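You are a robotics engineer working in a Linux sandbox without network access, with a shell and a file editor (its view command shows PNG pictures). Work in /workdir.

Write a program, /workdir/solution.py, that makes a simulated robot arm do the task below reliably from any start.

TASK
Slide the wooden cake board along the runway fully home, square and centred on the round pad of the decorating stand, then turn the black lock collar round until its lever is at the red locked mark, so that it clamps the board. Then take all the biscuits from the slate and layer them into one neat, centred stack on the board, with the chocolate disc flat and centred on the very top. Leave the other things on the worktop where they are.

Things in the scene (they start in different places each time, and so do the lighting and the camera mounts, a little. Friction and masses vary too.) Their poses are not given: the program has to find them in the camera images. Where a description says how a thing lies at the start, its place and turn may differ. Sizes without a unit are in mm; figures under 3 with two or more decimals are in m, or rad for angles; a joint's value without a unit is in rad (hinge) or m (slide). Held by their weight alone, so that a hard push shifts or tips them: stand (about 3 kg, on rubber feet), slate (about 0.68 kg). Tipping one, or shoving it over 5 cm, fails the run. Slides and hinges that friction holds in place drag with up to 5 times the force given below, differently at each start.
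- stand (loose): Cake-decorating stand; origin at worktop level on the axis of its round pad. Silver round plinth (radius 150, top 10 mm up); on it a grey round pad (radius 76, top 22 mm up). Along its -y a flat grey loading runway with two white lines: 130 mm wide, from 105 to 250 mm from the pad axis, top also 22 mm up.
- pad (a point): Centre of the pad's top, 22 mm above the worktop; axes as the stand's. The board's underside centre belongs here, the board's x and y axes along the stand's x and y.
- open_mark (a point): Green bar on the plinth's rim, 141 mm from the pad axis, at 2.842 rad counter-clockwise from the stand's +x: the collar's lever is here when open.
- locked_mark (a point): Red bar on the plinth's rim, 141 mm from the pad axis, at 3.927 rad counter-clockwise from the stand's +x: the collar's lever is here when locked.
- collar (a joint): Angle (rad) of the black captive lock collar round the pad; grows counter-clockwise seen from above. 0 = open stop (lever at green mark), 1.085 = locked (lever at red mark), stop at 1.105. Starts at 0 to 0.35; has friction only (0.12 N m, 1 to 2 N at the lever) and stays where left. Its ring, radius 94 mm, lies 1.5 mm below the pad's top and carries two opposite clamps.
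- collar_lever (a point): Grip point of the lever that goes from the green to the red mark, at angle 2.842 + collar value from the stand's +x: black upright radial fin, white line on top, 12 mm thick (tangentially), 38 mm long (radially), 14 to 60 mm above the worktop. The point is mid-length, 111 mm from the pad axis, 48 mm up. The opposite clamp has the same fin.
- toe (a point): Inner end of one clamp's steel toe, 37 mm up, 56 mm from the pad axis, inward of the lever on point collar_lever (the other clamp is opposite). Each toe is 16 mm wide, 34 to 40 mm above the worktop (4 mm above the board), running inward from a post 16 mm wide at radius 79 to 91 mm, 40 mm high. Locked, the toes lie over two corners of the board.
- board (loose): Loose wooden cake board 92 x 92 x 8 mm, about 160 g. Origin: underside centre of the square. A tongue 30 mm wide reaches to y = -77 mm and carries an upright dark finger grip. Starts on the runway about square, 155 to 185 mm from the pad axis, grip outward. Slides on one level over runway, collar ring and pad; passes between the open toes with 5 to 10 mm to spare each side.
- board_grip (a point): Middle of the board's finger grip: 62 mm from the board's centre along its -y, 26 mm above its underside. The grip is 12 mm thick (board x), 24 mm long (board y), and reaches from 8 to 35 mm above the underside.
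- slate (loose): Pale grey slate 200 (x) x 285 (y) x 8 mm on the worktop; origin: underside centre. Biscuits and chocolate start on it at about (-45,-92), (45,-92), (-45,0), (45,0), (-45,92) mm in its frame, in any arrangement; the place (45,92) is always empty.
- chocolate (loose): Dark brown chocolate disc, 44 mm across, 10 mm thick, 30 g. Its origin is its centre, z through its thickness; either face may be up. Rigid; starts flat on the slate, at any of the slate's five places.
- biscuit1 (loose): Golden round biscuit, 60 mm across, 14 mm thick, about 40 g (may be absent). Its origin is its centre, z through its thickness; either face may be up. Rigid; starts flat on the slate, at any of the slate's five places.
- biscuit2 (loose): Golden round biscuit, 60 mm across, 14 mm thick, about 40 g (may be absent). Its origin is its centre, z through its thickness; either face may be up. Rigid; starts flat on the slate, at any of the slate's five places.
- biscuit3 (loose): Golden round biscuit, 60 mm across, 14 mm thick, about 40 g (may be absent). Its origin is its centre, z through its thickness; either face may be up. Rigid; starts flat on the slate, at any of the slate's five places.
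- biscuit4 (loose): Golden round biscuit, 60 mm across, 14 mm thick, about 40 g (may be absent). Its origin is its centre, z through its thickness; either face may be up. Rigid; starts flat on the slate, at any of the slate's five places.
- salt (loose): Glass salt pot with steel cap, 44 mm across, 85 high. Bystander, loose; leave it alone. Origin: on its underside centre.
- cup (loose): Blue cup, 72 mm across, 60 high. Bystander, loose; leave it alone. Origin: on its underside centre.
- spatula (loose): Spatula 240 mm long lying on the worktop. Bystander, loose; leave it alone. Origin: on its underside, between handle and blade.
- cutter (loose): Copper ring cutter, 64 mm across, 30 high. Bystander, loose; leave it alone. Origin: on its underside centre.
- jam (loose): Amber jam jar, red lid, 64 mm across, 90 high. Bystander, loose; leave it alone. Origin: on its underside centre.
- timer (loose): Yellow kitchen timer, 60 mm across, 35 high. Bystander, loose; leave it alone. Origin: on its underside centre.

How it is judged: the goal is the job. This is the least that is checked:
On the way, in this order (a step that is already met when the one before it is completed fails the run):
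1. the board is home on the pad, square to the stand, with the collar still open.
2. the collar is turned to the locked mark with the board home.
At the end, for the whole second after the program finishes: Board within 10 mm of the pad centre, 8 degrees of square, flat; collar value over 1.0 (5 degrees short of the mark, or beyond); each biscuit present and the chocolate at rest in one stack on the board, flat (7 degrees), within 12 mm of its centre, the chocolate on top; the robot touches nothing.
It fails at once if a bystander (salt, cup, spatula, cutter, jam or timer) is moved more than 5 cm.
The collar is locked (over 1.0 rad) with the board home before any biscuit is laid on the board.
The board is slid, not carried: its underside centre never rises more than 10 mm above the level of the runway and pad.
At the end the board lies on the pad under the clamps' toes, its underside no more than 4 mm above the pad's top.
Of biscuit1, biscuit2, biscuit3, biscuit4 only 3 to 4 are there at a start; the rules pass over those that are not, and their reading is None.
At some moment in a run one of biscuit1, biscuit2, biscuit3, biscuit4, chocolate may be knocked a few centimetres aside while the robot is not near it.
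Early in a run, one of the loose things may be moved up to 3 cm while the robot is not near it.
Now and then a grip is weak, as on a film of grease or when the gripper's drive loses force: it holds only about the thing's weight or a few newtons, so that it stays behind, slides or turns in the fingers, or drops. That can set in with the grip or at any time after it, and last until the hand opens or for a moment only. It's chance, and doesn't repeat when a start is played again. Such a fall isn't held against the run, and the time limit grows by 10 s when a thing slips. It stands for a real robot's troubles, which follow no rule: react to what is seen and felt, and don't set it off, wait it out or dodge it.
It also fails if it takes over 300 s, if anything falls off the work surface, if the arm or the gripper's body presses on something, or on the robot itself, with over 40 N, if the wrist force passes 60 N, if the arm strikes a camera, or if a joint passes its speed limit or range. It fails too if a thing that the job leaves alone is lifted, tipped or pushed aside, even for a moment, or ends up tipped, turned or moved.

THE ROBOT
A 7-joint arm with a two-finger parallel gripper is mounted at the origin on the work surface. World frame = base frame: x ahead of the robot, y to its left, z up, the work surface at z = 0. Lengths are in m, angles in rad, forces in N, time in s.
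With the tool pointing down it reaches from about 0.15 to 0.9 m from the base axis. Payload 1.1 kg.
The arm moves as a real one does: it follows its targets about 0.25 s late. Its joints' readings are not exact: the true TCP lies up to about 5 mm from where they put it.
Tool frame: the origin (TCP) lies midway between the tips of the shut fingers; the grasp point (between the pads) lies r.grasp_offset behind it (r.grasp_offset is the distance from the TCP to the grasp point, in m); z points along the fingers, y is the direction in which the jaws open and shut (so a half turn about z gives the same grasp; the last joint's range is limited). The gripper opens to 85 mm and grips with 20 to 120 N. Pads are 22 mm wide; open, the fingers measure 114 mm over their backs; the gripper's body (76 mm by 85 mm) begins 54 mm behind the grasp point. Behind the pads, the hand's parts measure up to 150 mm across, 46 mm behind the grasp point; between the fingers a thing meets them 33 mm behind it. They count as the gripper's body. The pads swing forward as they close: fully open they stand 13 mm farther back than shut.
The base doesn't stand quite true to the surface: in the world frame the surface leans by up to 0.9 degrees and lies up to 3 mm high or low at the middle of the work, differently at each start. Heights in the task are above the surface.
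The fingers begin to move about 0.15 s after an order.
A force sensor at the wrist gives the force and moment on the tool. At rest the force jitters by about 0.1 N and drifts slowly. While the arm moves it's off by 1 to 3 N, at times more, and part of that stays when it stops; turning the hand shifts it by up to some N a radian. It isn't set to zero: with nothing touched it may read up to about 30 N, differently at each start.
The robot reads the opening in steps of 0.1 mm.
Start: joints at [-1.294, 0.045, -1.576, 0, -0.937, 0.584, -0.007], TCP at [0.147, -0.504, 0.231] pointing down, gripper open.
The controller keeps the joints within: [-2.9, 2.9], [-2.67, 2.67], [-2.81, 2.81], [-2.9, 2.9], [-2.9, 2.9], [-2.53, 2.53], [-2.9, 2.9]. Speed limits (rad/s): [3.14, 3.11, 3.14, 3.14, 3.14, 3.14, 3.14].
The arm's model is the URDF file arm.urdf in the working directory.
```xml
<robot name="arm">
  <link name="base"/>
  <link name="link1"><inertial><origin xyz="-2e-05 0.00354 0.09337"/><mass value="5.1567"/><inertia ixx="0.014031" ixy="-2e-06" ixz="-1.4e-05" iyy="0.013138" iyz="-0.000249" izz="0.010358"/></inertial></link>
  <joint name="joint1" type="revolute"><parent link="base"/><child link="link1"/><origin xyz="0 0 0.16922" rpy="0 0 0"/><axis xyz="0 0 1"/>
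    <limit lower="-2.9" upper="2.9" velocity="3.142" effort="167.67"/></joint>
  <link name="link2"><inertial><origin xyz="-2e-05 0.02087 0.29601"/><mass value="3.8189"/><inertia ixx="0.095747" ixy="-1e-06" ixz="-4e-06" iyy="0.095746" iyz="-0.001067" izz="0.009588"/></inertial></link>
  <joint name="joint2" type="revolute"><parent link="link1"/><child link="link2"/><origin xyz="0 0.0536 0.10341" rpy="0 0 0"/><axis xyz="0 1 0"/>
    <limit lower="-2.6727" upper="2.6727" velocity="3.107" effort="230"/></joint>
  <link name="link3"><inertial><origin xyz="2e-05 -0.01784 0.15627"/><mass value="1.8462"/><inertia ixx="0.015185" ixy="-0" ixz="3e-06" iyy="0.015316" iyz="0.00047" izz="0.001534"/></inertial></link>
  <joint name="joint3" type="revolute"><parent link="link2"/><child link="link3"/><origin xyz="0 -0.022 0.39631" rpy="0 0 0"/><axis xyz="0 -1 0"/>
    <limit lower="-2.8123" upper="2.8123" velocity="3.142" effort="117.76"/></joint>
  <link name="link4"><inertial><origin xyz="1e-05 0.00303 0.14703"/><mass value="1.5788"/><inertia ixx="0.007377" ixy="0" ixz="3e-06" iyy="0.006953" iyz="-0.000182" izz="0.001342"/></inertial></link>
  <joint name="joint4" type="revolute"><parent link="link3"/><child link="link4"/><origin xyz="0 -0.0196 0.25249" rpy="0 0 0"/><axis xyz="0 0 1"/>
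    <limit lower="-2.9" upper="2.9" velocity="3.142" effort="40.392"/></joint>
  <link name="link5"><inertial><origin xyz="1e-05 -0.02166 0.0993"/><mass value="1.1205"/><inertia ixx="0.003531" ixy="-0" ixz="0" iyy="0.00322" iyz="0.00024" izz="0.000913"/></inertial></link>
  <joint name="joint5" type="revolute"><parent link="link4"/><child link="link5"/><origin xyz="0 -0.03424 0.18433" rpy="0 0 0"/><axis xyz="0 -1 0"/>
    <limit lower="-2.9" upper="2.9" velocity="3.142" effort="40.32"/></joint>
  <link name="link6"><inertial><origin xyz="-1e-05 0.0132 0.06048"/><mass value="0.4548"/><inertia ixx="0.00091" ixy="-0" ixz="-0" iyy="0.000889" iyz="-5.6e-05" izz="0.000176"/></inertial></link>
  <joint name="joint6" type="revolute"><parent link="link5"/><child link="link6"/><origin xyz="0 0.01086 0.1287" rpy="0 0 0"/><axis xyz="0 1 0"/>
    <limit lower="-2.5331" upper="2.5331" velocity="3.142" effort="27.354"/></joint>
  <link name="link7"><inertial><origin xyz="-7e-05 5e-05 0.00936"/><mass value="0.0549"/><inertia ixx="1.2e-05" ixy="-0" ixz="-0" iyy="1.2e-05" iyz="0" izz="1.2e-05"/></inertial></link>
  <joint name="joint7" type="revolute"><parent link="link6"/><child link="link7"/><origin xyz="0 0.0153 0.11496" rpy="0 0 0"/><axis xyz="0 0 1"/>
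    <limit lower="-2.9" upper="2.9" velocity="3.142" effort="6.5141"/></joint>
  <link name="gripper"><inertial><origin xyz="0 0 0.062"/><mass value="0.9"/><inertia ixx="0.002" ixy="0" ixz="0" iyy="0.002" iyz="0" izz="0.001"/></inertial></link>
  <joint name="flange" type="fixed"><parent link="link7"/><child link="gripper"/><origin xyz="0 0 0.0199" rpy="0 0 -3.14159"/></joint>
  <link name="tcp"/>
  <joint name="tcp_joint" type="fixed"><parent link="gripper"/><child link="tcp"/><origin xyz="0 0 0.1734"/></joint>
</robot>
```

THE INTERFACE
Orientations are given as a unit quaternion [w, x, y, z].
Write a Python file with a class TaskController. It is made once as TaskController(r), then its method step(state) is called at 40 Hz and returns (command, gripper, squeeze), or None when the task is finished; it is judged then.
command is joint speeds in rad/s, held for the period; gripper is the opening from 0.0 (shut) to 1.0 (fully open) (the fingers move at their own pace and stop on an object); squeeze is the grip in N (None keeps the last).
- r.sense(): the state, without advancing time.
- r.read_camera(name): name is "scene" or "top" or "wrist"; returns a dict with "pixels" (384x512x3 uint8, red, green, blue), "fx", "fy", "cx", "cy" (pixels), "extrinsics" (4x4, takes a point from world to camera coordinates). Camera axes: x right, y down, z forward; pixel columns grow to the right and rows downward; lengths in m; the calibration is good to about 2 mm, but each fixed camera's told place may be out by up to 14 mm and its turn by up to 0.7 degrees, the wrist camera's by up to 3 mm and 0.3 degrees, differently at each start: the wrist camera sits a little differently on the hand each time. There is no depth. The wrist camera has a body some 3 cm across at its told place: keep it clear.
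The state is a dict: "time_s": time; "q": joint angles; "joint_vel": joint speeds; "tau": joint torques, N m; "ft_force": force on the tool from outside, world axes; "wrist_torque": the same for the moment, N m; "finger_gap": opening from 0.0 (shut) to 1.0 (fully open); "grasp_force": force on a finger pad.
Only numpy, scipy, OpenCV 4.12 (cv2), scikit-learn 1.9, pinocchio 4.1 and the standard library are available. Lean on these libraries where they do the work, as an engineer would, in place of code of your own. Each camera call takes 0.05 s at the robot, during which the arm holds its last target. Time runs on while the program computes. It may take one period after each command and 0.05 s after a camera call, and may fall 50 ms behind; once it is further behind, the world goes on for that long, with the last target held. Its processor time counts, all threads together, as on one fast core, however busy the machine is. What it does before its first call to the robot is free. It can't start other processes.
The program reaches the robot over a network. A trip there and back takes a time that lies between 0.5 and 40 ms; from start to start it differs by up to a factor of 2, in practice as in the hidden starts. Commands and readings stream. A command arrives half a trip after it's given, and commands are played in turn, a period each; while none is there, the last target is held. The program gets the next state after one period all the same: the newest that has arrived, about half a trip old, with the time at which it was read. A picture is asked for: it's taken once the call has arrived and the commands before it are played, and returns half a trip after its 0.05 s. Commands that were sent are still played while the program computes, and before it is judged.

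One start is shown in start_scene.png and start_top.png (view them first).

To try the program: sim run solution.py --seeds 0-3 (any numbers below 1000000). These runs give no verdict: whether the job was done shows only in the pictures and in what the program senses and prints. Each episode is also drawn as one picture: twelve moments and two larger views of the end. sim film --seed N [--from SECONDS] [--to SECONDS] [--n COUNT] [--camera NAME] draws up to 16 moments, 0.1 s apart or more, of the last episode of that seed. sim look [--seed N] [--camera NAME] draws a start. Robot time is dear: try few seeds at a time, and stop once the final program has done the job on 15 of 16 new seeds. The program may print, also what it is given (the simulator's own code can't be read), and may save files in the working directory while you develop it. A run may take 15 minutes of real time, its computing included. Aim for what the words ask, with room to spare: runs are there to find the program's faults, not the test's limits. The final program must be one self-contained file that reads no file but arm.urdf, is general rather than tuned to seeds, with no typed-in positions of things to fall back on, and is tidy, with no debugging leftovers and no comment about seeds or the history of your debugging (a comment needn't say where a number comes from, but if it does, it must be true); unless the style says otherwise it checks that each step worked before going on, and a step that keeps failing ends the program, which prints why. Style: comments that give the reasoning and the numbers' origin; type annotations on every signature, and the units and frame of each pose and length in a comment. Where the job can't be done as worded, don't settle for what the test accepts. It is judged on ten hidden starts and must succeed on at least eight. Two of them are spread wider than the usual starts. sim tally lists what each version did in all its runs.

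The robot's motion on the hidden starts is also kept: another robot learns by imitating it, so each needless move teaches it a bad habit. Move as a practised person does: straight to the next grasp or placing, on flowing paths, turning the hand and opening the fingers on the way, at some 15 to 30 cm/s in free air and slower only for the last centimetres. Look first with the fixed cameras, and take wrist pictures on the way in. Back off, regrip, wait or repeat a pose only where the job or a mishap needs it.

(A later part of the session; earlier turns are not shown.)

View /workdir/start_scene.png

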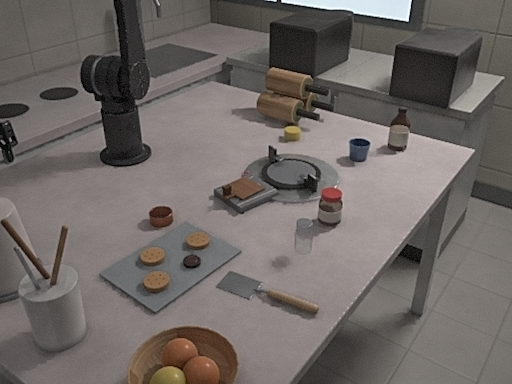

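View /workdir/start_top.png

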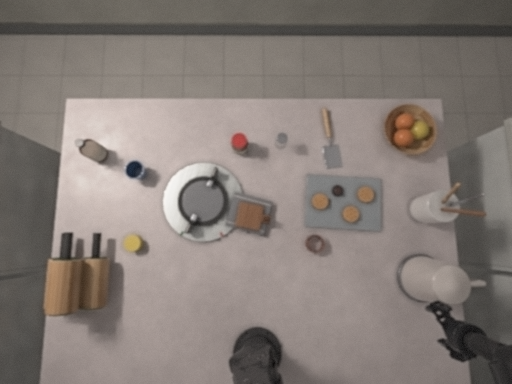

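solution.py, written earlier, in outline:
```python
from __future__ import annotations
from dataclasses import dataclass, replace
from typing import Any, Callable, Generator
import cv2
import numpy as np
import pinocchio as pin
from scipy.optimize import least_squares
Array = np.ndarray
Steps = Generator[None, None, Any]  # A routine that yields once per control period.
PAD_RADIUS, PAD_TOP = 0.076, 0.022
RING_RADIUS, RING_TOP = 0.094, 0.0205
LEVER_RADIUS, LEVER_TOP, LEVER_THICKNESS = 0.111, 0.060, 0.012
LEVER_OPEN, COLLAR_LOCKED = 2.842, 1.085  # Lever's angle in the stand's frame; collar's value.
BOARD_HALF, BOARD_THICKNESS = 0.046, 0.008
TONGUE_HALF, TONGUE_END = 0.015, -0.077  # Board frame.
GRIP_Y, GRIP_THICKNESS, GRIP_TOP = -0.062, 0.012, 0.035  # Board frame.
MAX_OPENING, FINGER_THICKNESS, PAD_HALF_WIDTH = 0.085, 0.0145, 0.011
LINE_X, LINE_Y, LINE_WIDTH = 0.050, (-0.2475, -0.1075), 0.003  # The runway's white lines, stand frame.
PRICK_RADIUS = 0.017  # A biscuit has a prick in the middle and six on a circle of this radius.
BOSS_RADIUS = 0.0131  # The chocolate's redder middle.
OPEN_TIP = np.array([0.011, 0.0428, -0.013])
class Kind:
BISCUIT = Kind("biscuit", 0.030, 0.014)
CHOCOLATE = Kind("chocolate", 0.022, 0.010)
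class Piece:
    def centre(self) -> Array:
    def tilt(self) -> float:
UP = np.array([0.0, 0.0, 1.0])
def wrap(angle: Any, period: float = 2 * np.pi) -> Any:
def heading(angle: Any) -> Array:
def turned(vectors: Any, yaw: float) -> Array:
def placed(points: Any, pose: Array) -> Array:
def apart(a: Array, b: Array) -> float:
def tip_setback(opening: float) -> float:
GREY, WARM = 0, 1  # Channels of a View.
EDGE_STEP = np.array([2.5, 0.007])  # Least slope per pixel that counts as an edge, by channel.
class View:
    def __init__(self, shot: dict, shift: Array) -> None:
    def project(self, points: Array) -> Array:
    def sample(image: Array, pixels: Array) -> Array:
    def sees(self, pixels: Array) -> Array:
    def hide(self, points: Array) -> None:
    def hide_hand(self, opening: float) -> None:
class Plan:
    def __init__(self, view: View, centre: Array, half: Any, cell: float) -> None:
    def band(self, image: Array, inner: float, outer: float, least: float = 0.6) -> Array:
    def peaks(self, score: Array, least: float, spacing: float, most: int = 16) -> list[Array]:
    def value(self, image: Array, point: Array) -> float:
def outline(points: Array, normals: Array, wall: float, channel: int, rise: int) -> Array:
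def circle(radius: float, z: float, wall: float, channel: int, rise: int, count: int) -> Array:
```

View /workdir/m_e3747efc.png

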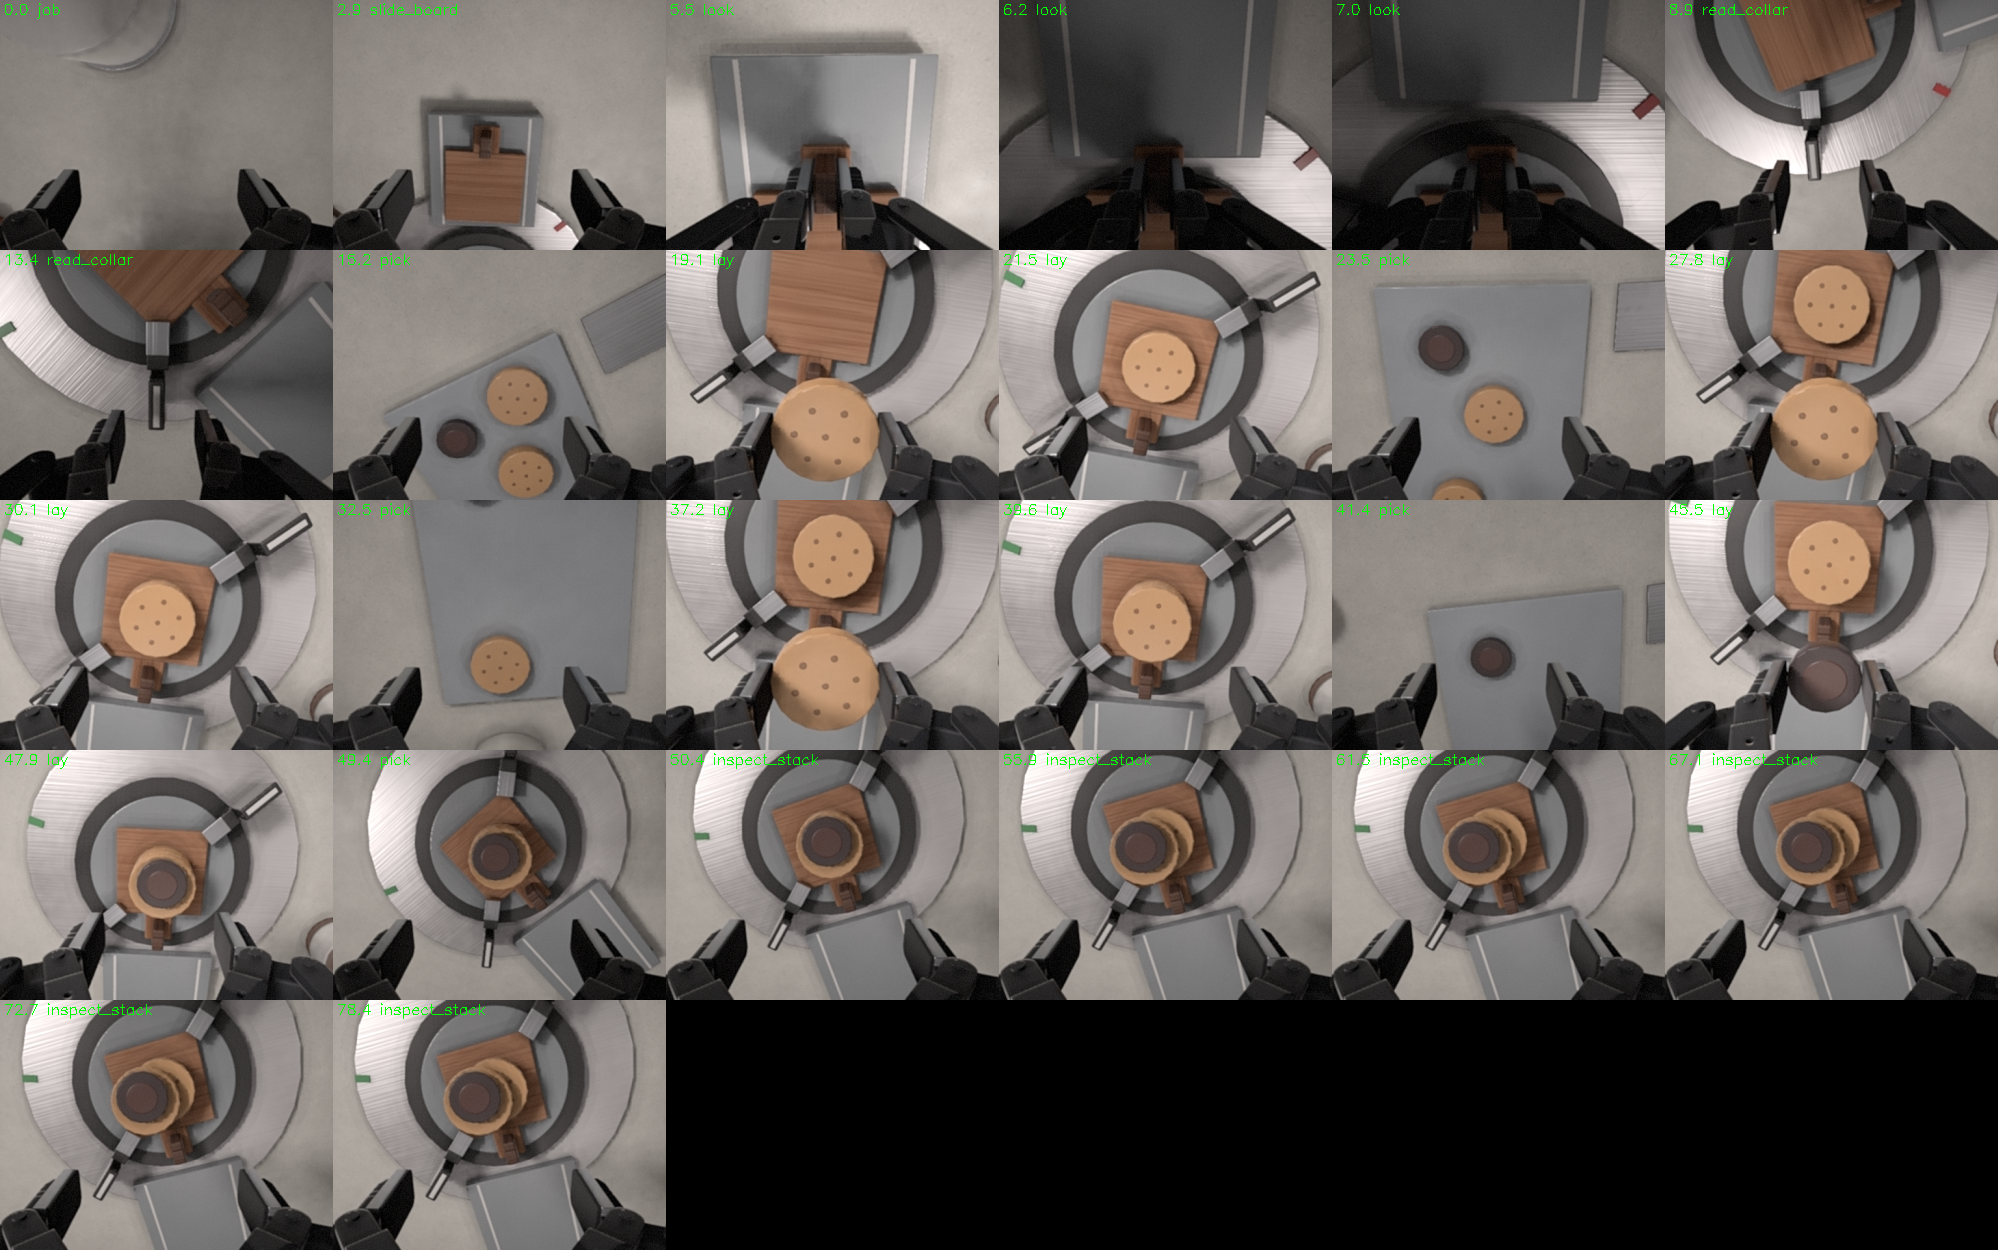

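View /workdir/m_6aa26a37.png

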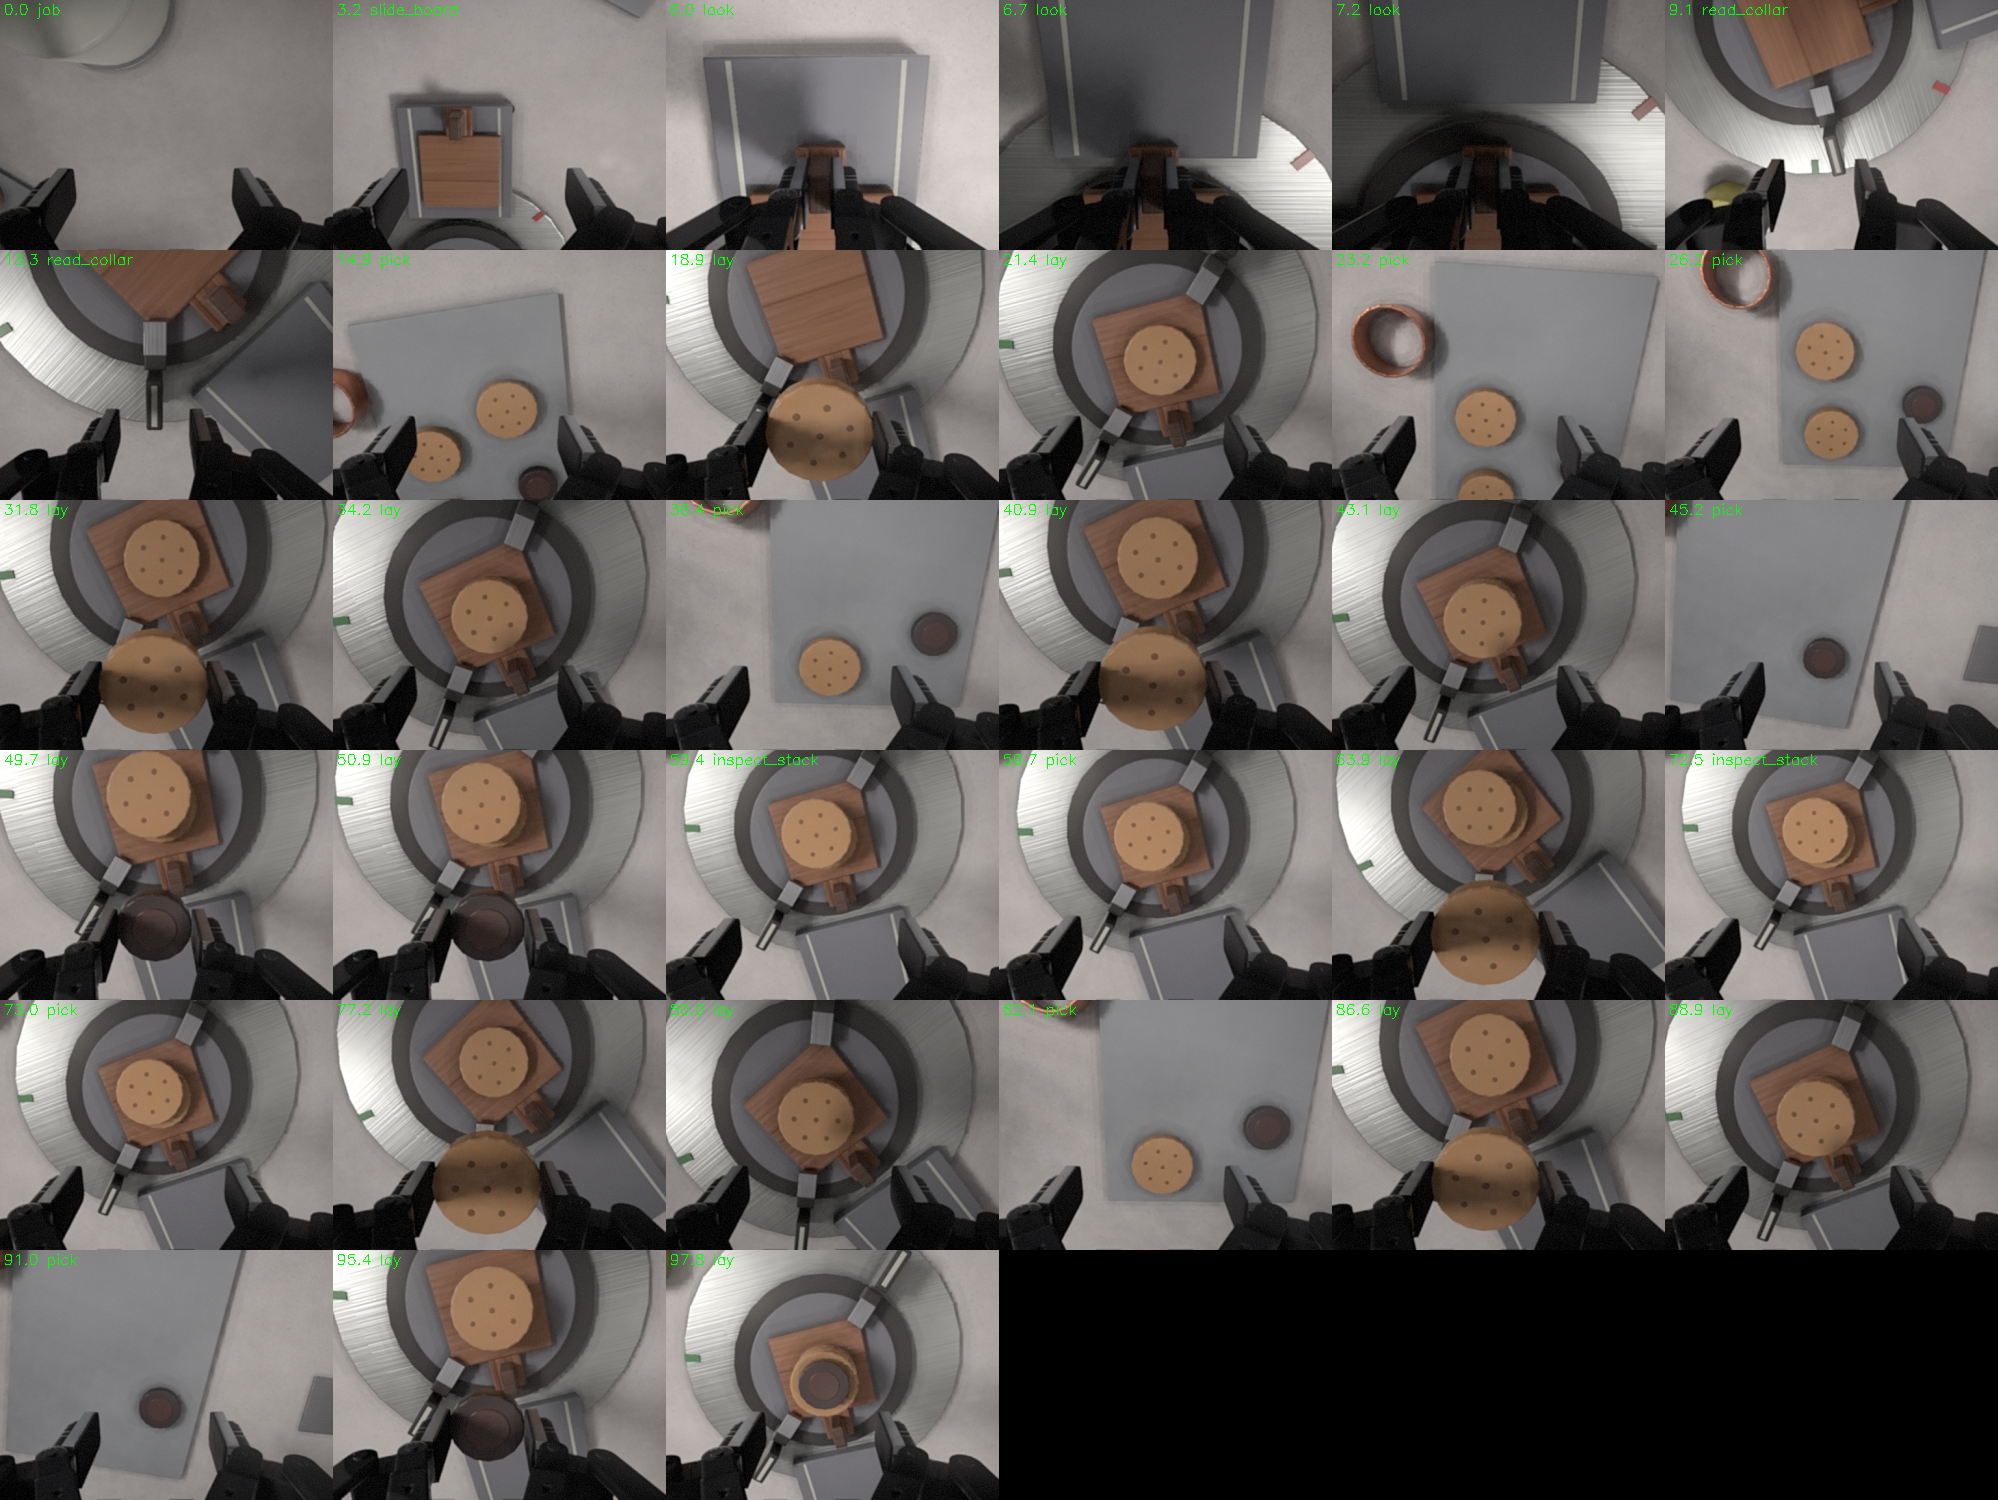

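```bash
cd /workdir; ls dev data; cat > dev/t9.py <<'E'
import pickle,sys,glob,warnings;sys.path.insert(0,'.')
from solution import *
warnings.simplefilter('ignore')
np.set_printoptions(precision=1,suppress=True,linewidth=200)
f=lambda p: None if p is None else p[:3]*1e3
def views(key):
    log,pics,ev,M,sh=pickle.load(open(f'data/{key}.pkl','rb'))
    for tag,n,c,st,k in pics:
        if n=='wrist':
            v=View(c,sh);v.tool=np.linalg.inv(c['extrinsics'])@M;v.hide_hand(st['finger_gap']*.085);yield st['time_s'],st['finger_gap']*85,tag,v
if __name__=='__main__':
  rim,boss=PIECE_OUTLINES[CHOCOLATE];wr=circle(.021,0,.009,WARM,1,48)
  for key,t0,g in(('old_e3747efc',47,[.6363,.1949,.0855]),('old_6aa26a37',97,[.547,.3285,.082]),('old_5f407b2b',61,[.506,.280,.098]),('old_0f6dcae0',51,[.580,.254,.081])):
    for t,gap,tag,v in views(key):
        if 41<gap<44 and 'lay' in tag:
            e=np.r_[v.tool[:3,:3]@[.0004,0,-.0063]+v.tool[:3,3],0];T=lambda p:None if p is None else (p[:3]-v.tool[:3,3])@v.tool[:3,:3]*1e3
            print(key,'held',*[T(fit_outline(v,m,e,[.01,.01,d,.01],8,.5)) for m in(rim,boss) for d in (.01,1e-4)])
        elif t0<t<t0+5:
            g=np.array(g);p=Plan(v,g,.062,.002);sc=p.band(p.warm,0,.011)-p.band(p.warm,.016,.02);pk=p.peaks(sc,0,.02,3)
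            print(key,'stack',[(f(q),round(p.value(sc,q),3),int(np.exp(p.value(p.band(p.light,0,.02),q)))) for q in pk])
            print('     ',*[f(fit_outline(v,m,np.r_[g,0],[.01,.01,.015,.01],8,.55)) for m in(rim,boss,wr)])
E
python3 dev/t9.py
```

```bash
cd /workdir; cat > dev/under_body.py <<'E'


class TaskController(TaskController):
    def __init__(s,r): super().__init__(r); s.raw=None
    def step(s,st):
        o=super().step(st)
        if o is not None and s.raw is not None: return s.raw,o[1],o[2]
        return o
    def job(s):
        yield from s.survey()
        p=yield from s.pick(s.next_piece())
        s.path.shift([0,0,.25,0],1.3); yield from s.settle()
        for i in range(70):
            s.raw=np.array([0,0,0,0,.5,-.6,0]); yield
        s.raw=np.zeros(7)
        for i in range(15): yield
        c=s.robot.read_camera('scene');v=View(c,np.zeros(3));u,w=v.project(s.path.tool(s.state['q'])[:3,3]).astype(int)
        cv2.imwrite('m.png',cv2.resize(c['pixels'][max(w-45,0):w+45,max(u-45,0):u+45,::-1],None,fx=7,fy=7,interpolation=cv2.INTER_CUBIC))
E
cat solution.py dev/under_body.py > dev/under.py; sim run dev/under.py --seeds 2
```

View /workdir/m.png

```text
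data:
old1.pkl
old_0f6dcae0.pkl
old_5f407b2b.pkl
old_6aa26a37.pkl
old_e3747efc.pkl
p0.pkl
p1_187628.pkl
p1_187643.pkl
run_0f6dcae0.pkl
run_5f407b2b.pkl
run_6aa26a37.pkl
run_e3747efc.pkl
t
w

dev:
a_head.py
b_vision.py
build.sh
c_motion.py
core.py
d_task.py
k.py
logged.py
probe0.py
probe1.py
probe1_body.py
show.py
sub.py
t1.py
t2.py
t3.py
t4.py
t5.py
t6.py
t7.py
t8.py
tr.py
v1.py
v2.py
v3.py
wrap.py
old_e3747efc held [-5.2 -0.3  2.1] [-5.2 -0.3  2.2] [ 0.6  0.1 -7. ] [ 0.2  0.1 -6.4]
old_e3747efc stack [(array([624.3, 156.9,  85.5]), 0.181, 87), (array([658.3, 174.9,  85.5]), 0.169, 92), (array([606.3, 188.9,  85.5]), 0.168, 117)]
      None [637.3 197.7  91.6] [636.4 192.6  76.5]
old_e3747efc stack [(array([612.3, 178.9,  85.5]), 0.17, 88), (array([626.3, 226.9,  85.5]), 0.17, 96), (array([662.3, 166.9,  85.5]), 0.165, 64)]
      [637.9 194.7  84.1] [639.2 195.9  92. ] [637.1 194.4  78. ]
old_e3747efc stack [(array([658.3, 166.9,  85.5]), 0.179, 72), (array([608.3, 180.9,  85.5]), 0.166, 99), (array([622.3, 226.9,  85.5]), 0.163, 104)]
      [637.6 195.1  84.4] [638.3 196.3  91.8] [637.8 195.   81. ]
old_6aa26a37 held [-1.1 -0.1 -3.2] [-1.  -0.1 -3.3] [ 1.7  0.  -8.6] [ 1.6  0.  -8.4]
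old_6aa26a37 held [-1.  -0.1 -3.3] [ 1.1 -0.2 -6.3] [ 1.5  0.  -8.4] [ 1.3  0.  -8. ]
old_6aa26a37 held [-2.3 -0.4 -1.6] [-1.  -0.1 -3.3] [ 1.4  0.  -8. ] [ 0.5  0.1 -6.5]
old_6aa26a37 stack [(array([577. , 322.5,  82. ]), 0.157, 74), (array([525. , 312.5,  82. ]), 0.154, 96), (array([553. , 296.5,  82. ]), 0.153, 77)]
      [546.7 330.3  81.5] [546.8 331.4  85.6] [546.2 328.   74.1]
old_5f407b2b held [-2.9 -0.4 -0. ] [-2.8 -0.4 -0.2] [ 1.2  0.1 -6.3] [ 1.1  0.1 -6.3]
old_5f407b2b stack [(array([496., 250.,  98.]), 0.179, 87), (array([536., 314.,  98.]), 0.144, 130), (array([478., 280.,  98.]), 0.136, 119)]
      [506.6 282.   97.9] [507.  283.5 101.3] [505.9 278.2  86.9]
old_0f6dcae0 held [-4.2 -0.3  0.7] None [ 1.1  0.1 -8. ] [ 0.9  0.1 -7.7]
old_0f6dcae0 stack [(array([610., 240.,  81.]), 0.147, 123), (array([558., 242.,  81.]), 0.143, 91), (array([584., 212.,  81.]), 0.14, 87)]
      [581.  256.4  85.3] [582.1 257.4  86.2] [579.1 252.2  69.5]
```

```text
seed 2: ran (9.17 s)
  peaks (forces smoothed over 0.04 s; joint_speed as a share of its limit): {'wrist_N': 15.9, 'joint_speed': 0.31}
seed 2 drawn, picture: /workdir/pics/film_10_2.png
1 run
```

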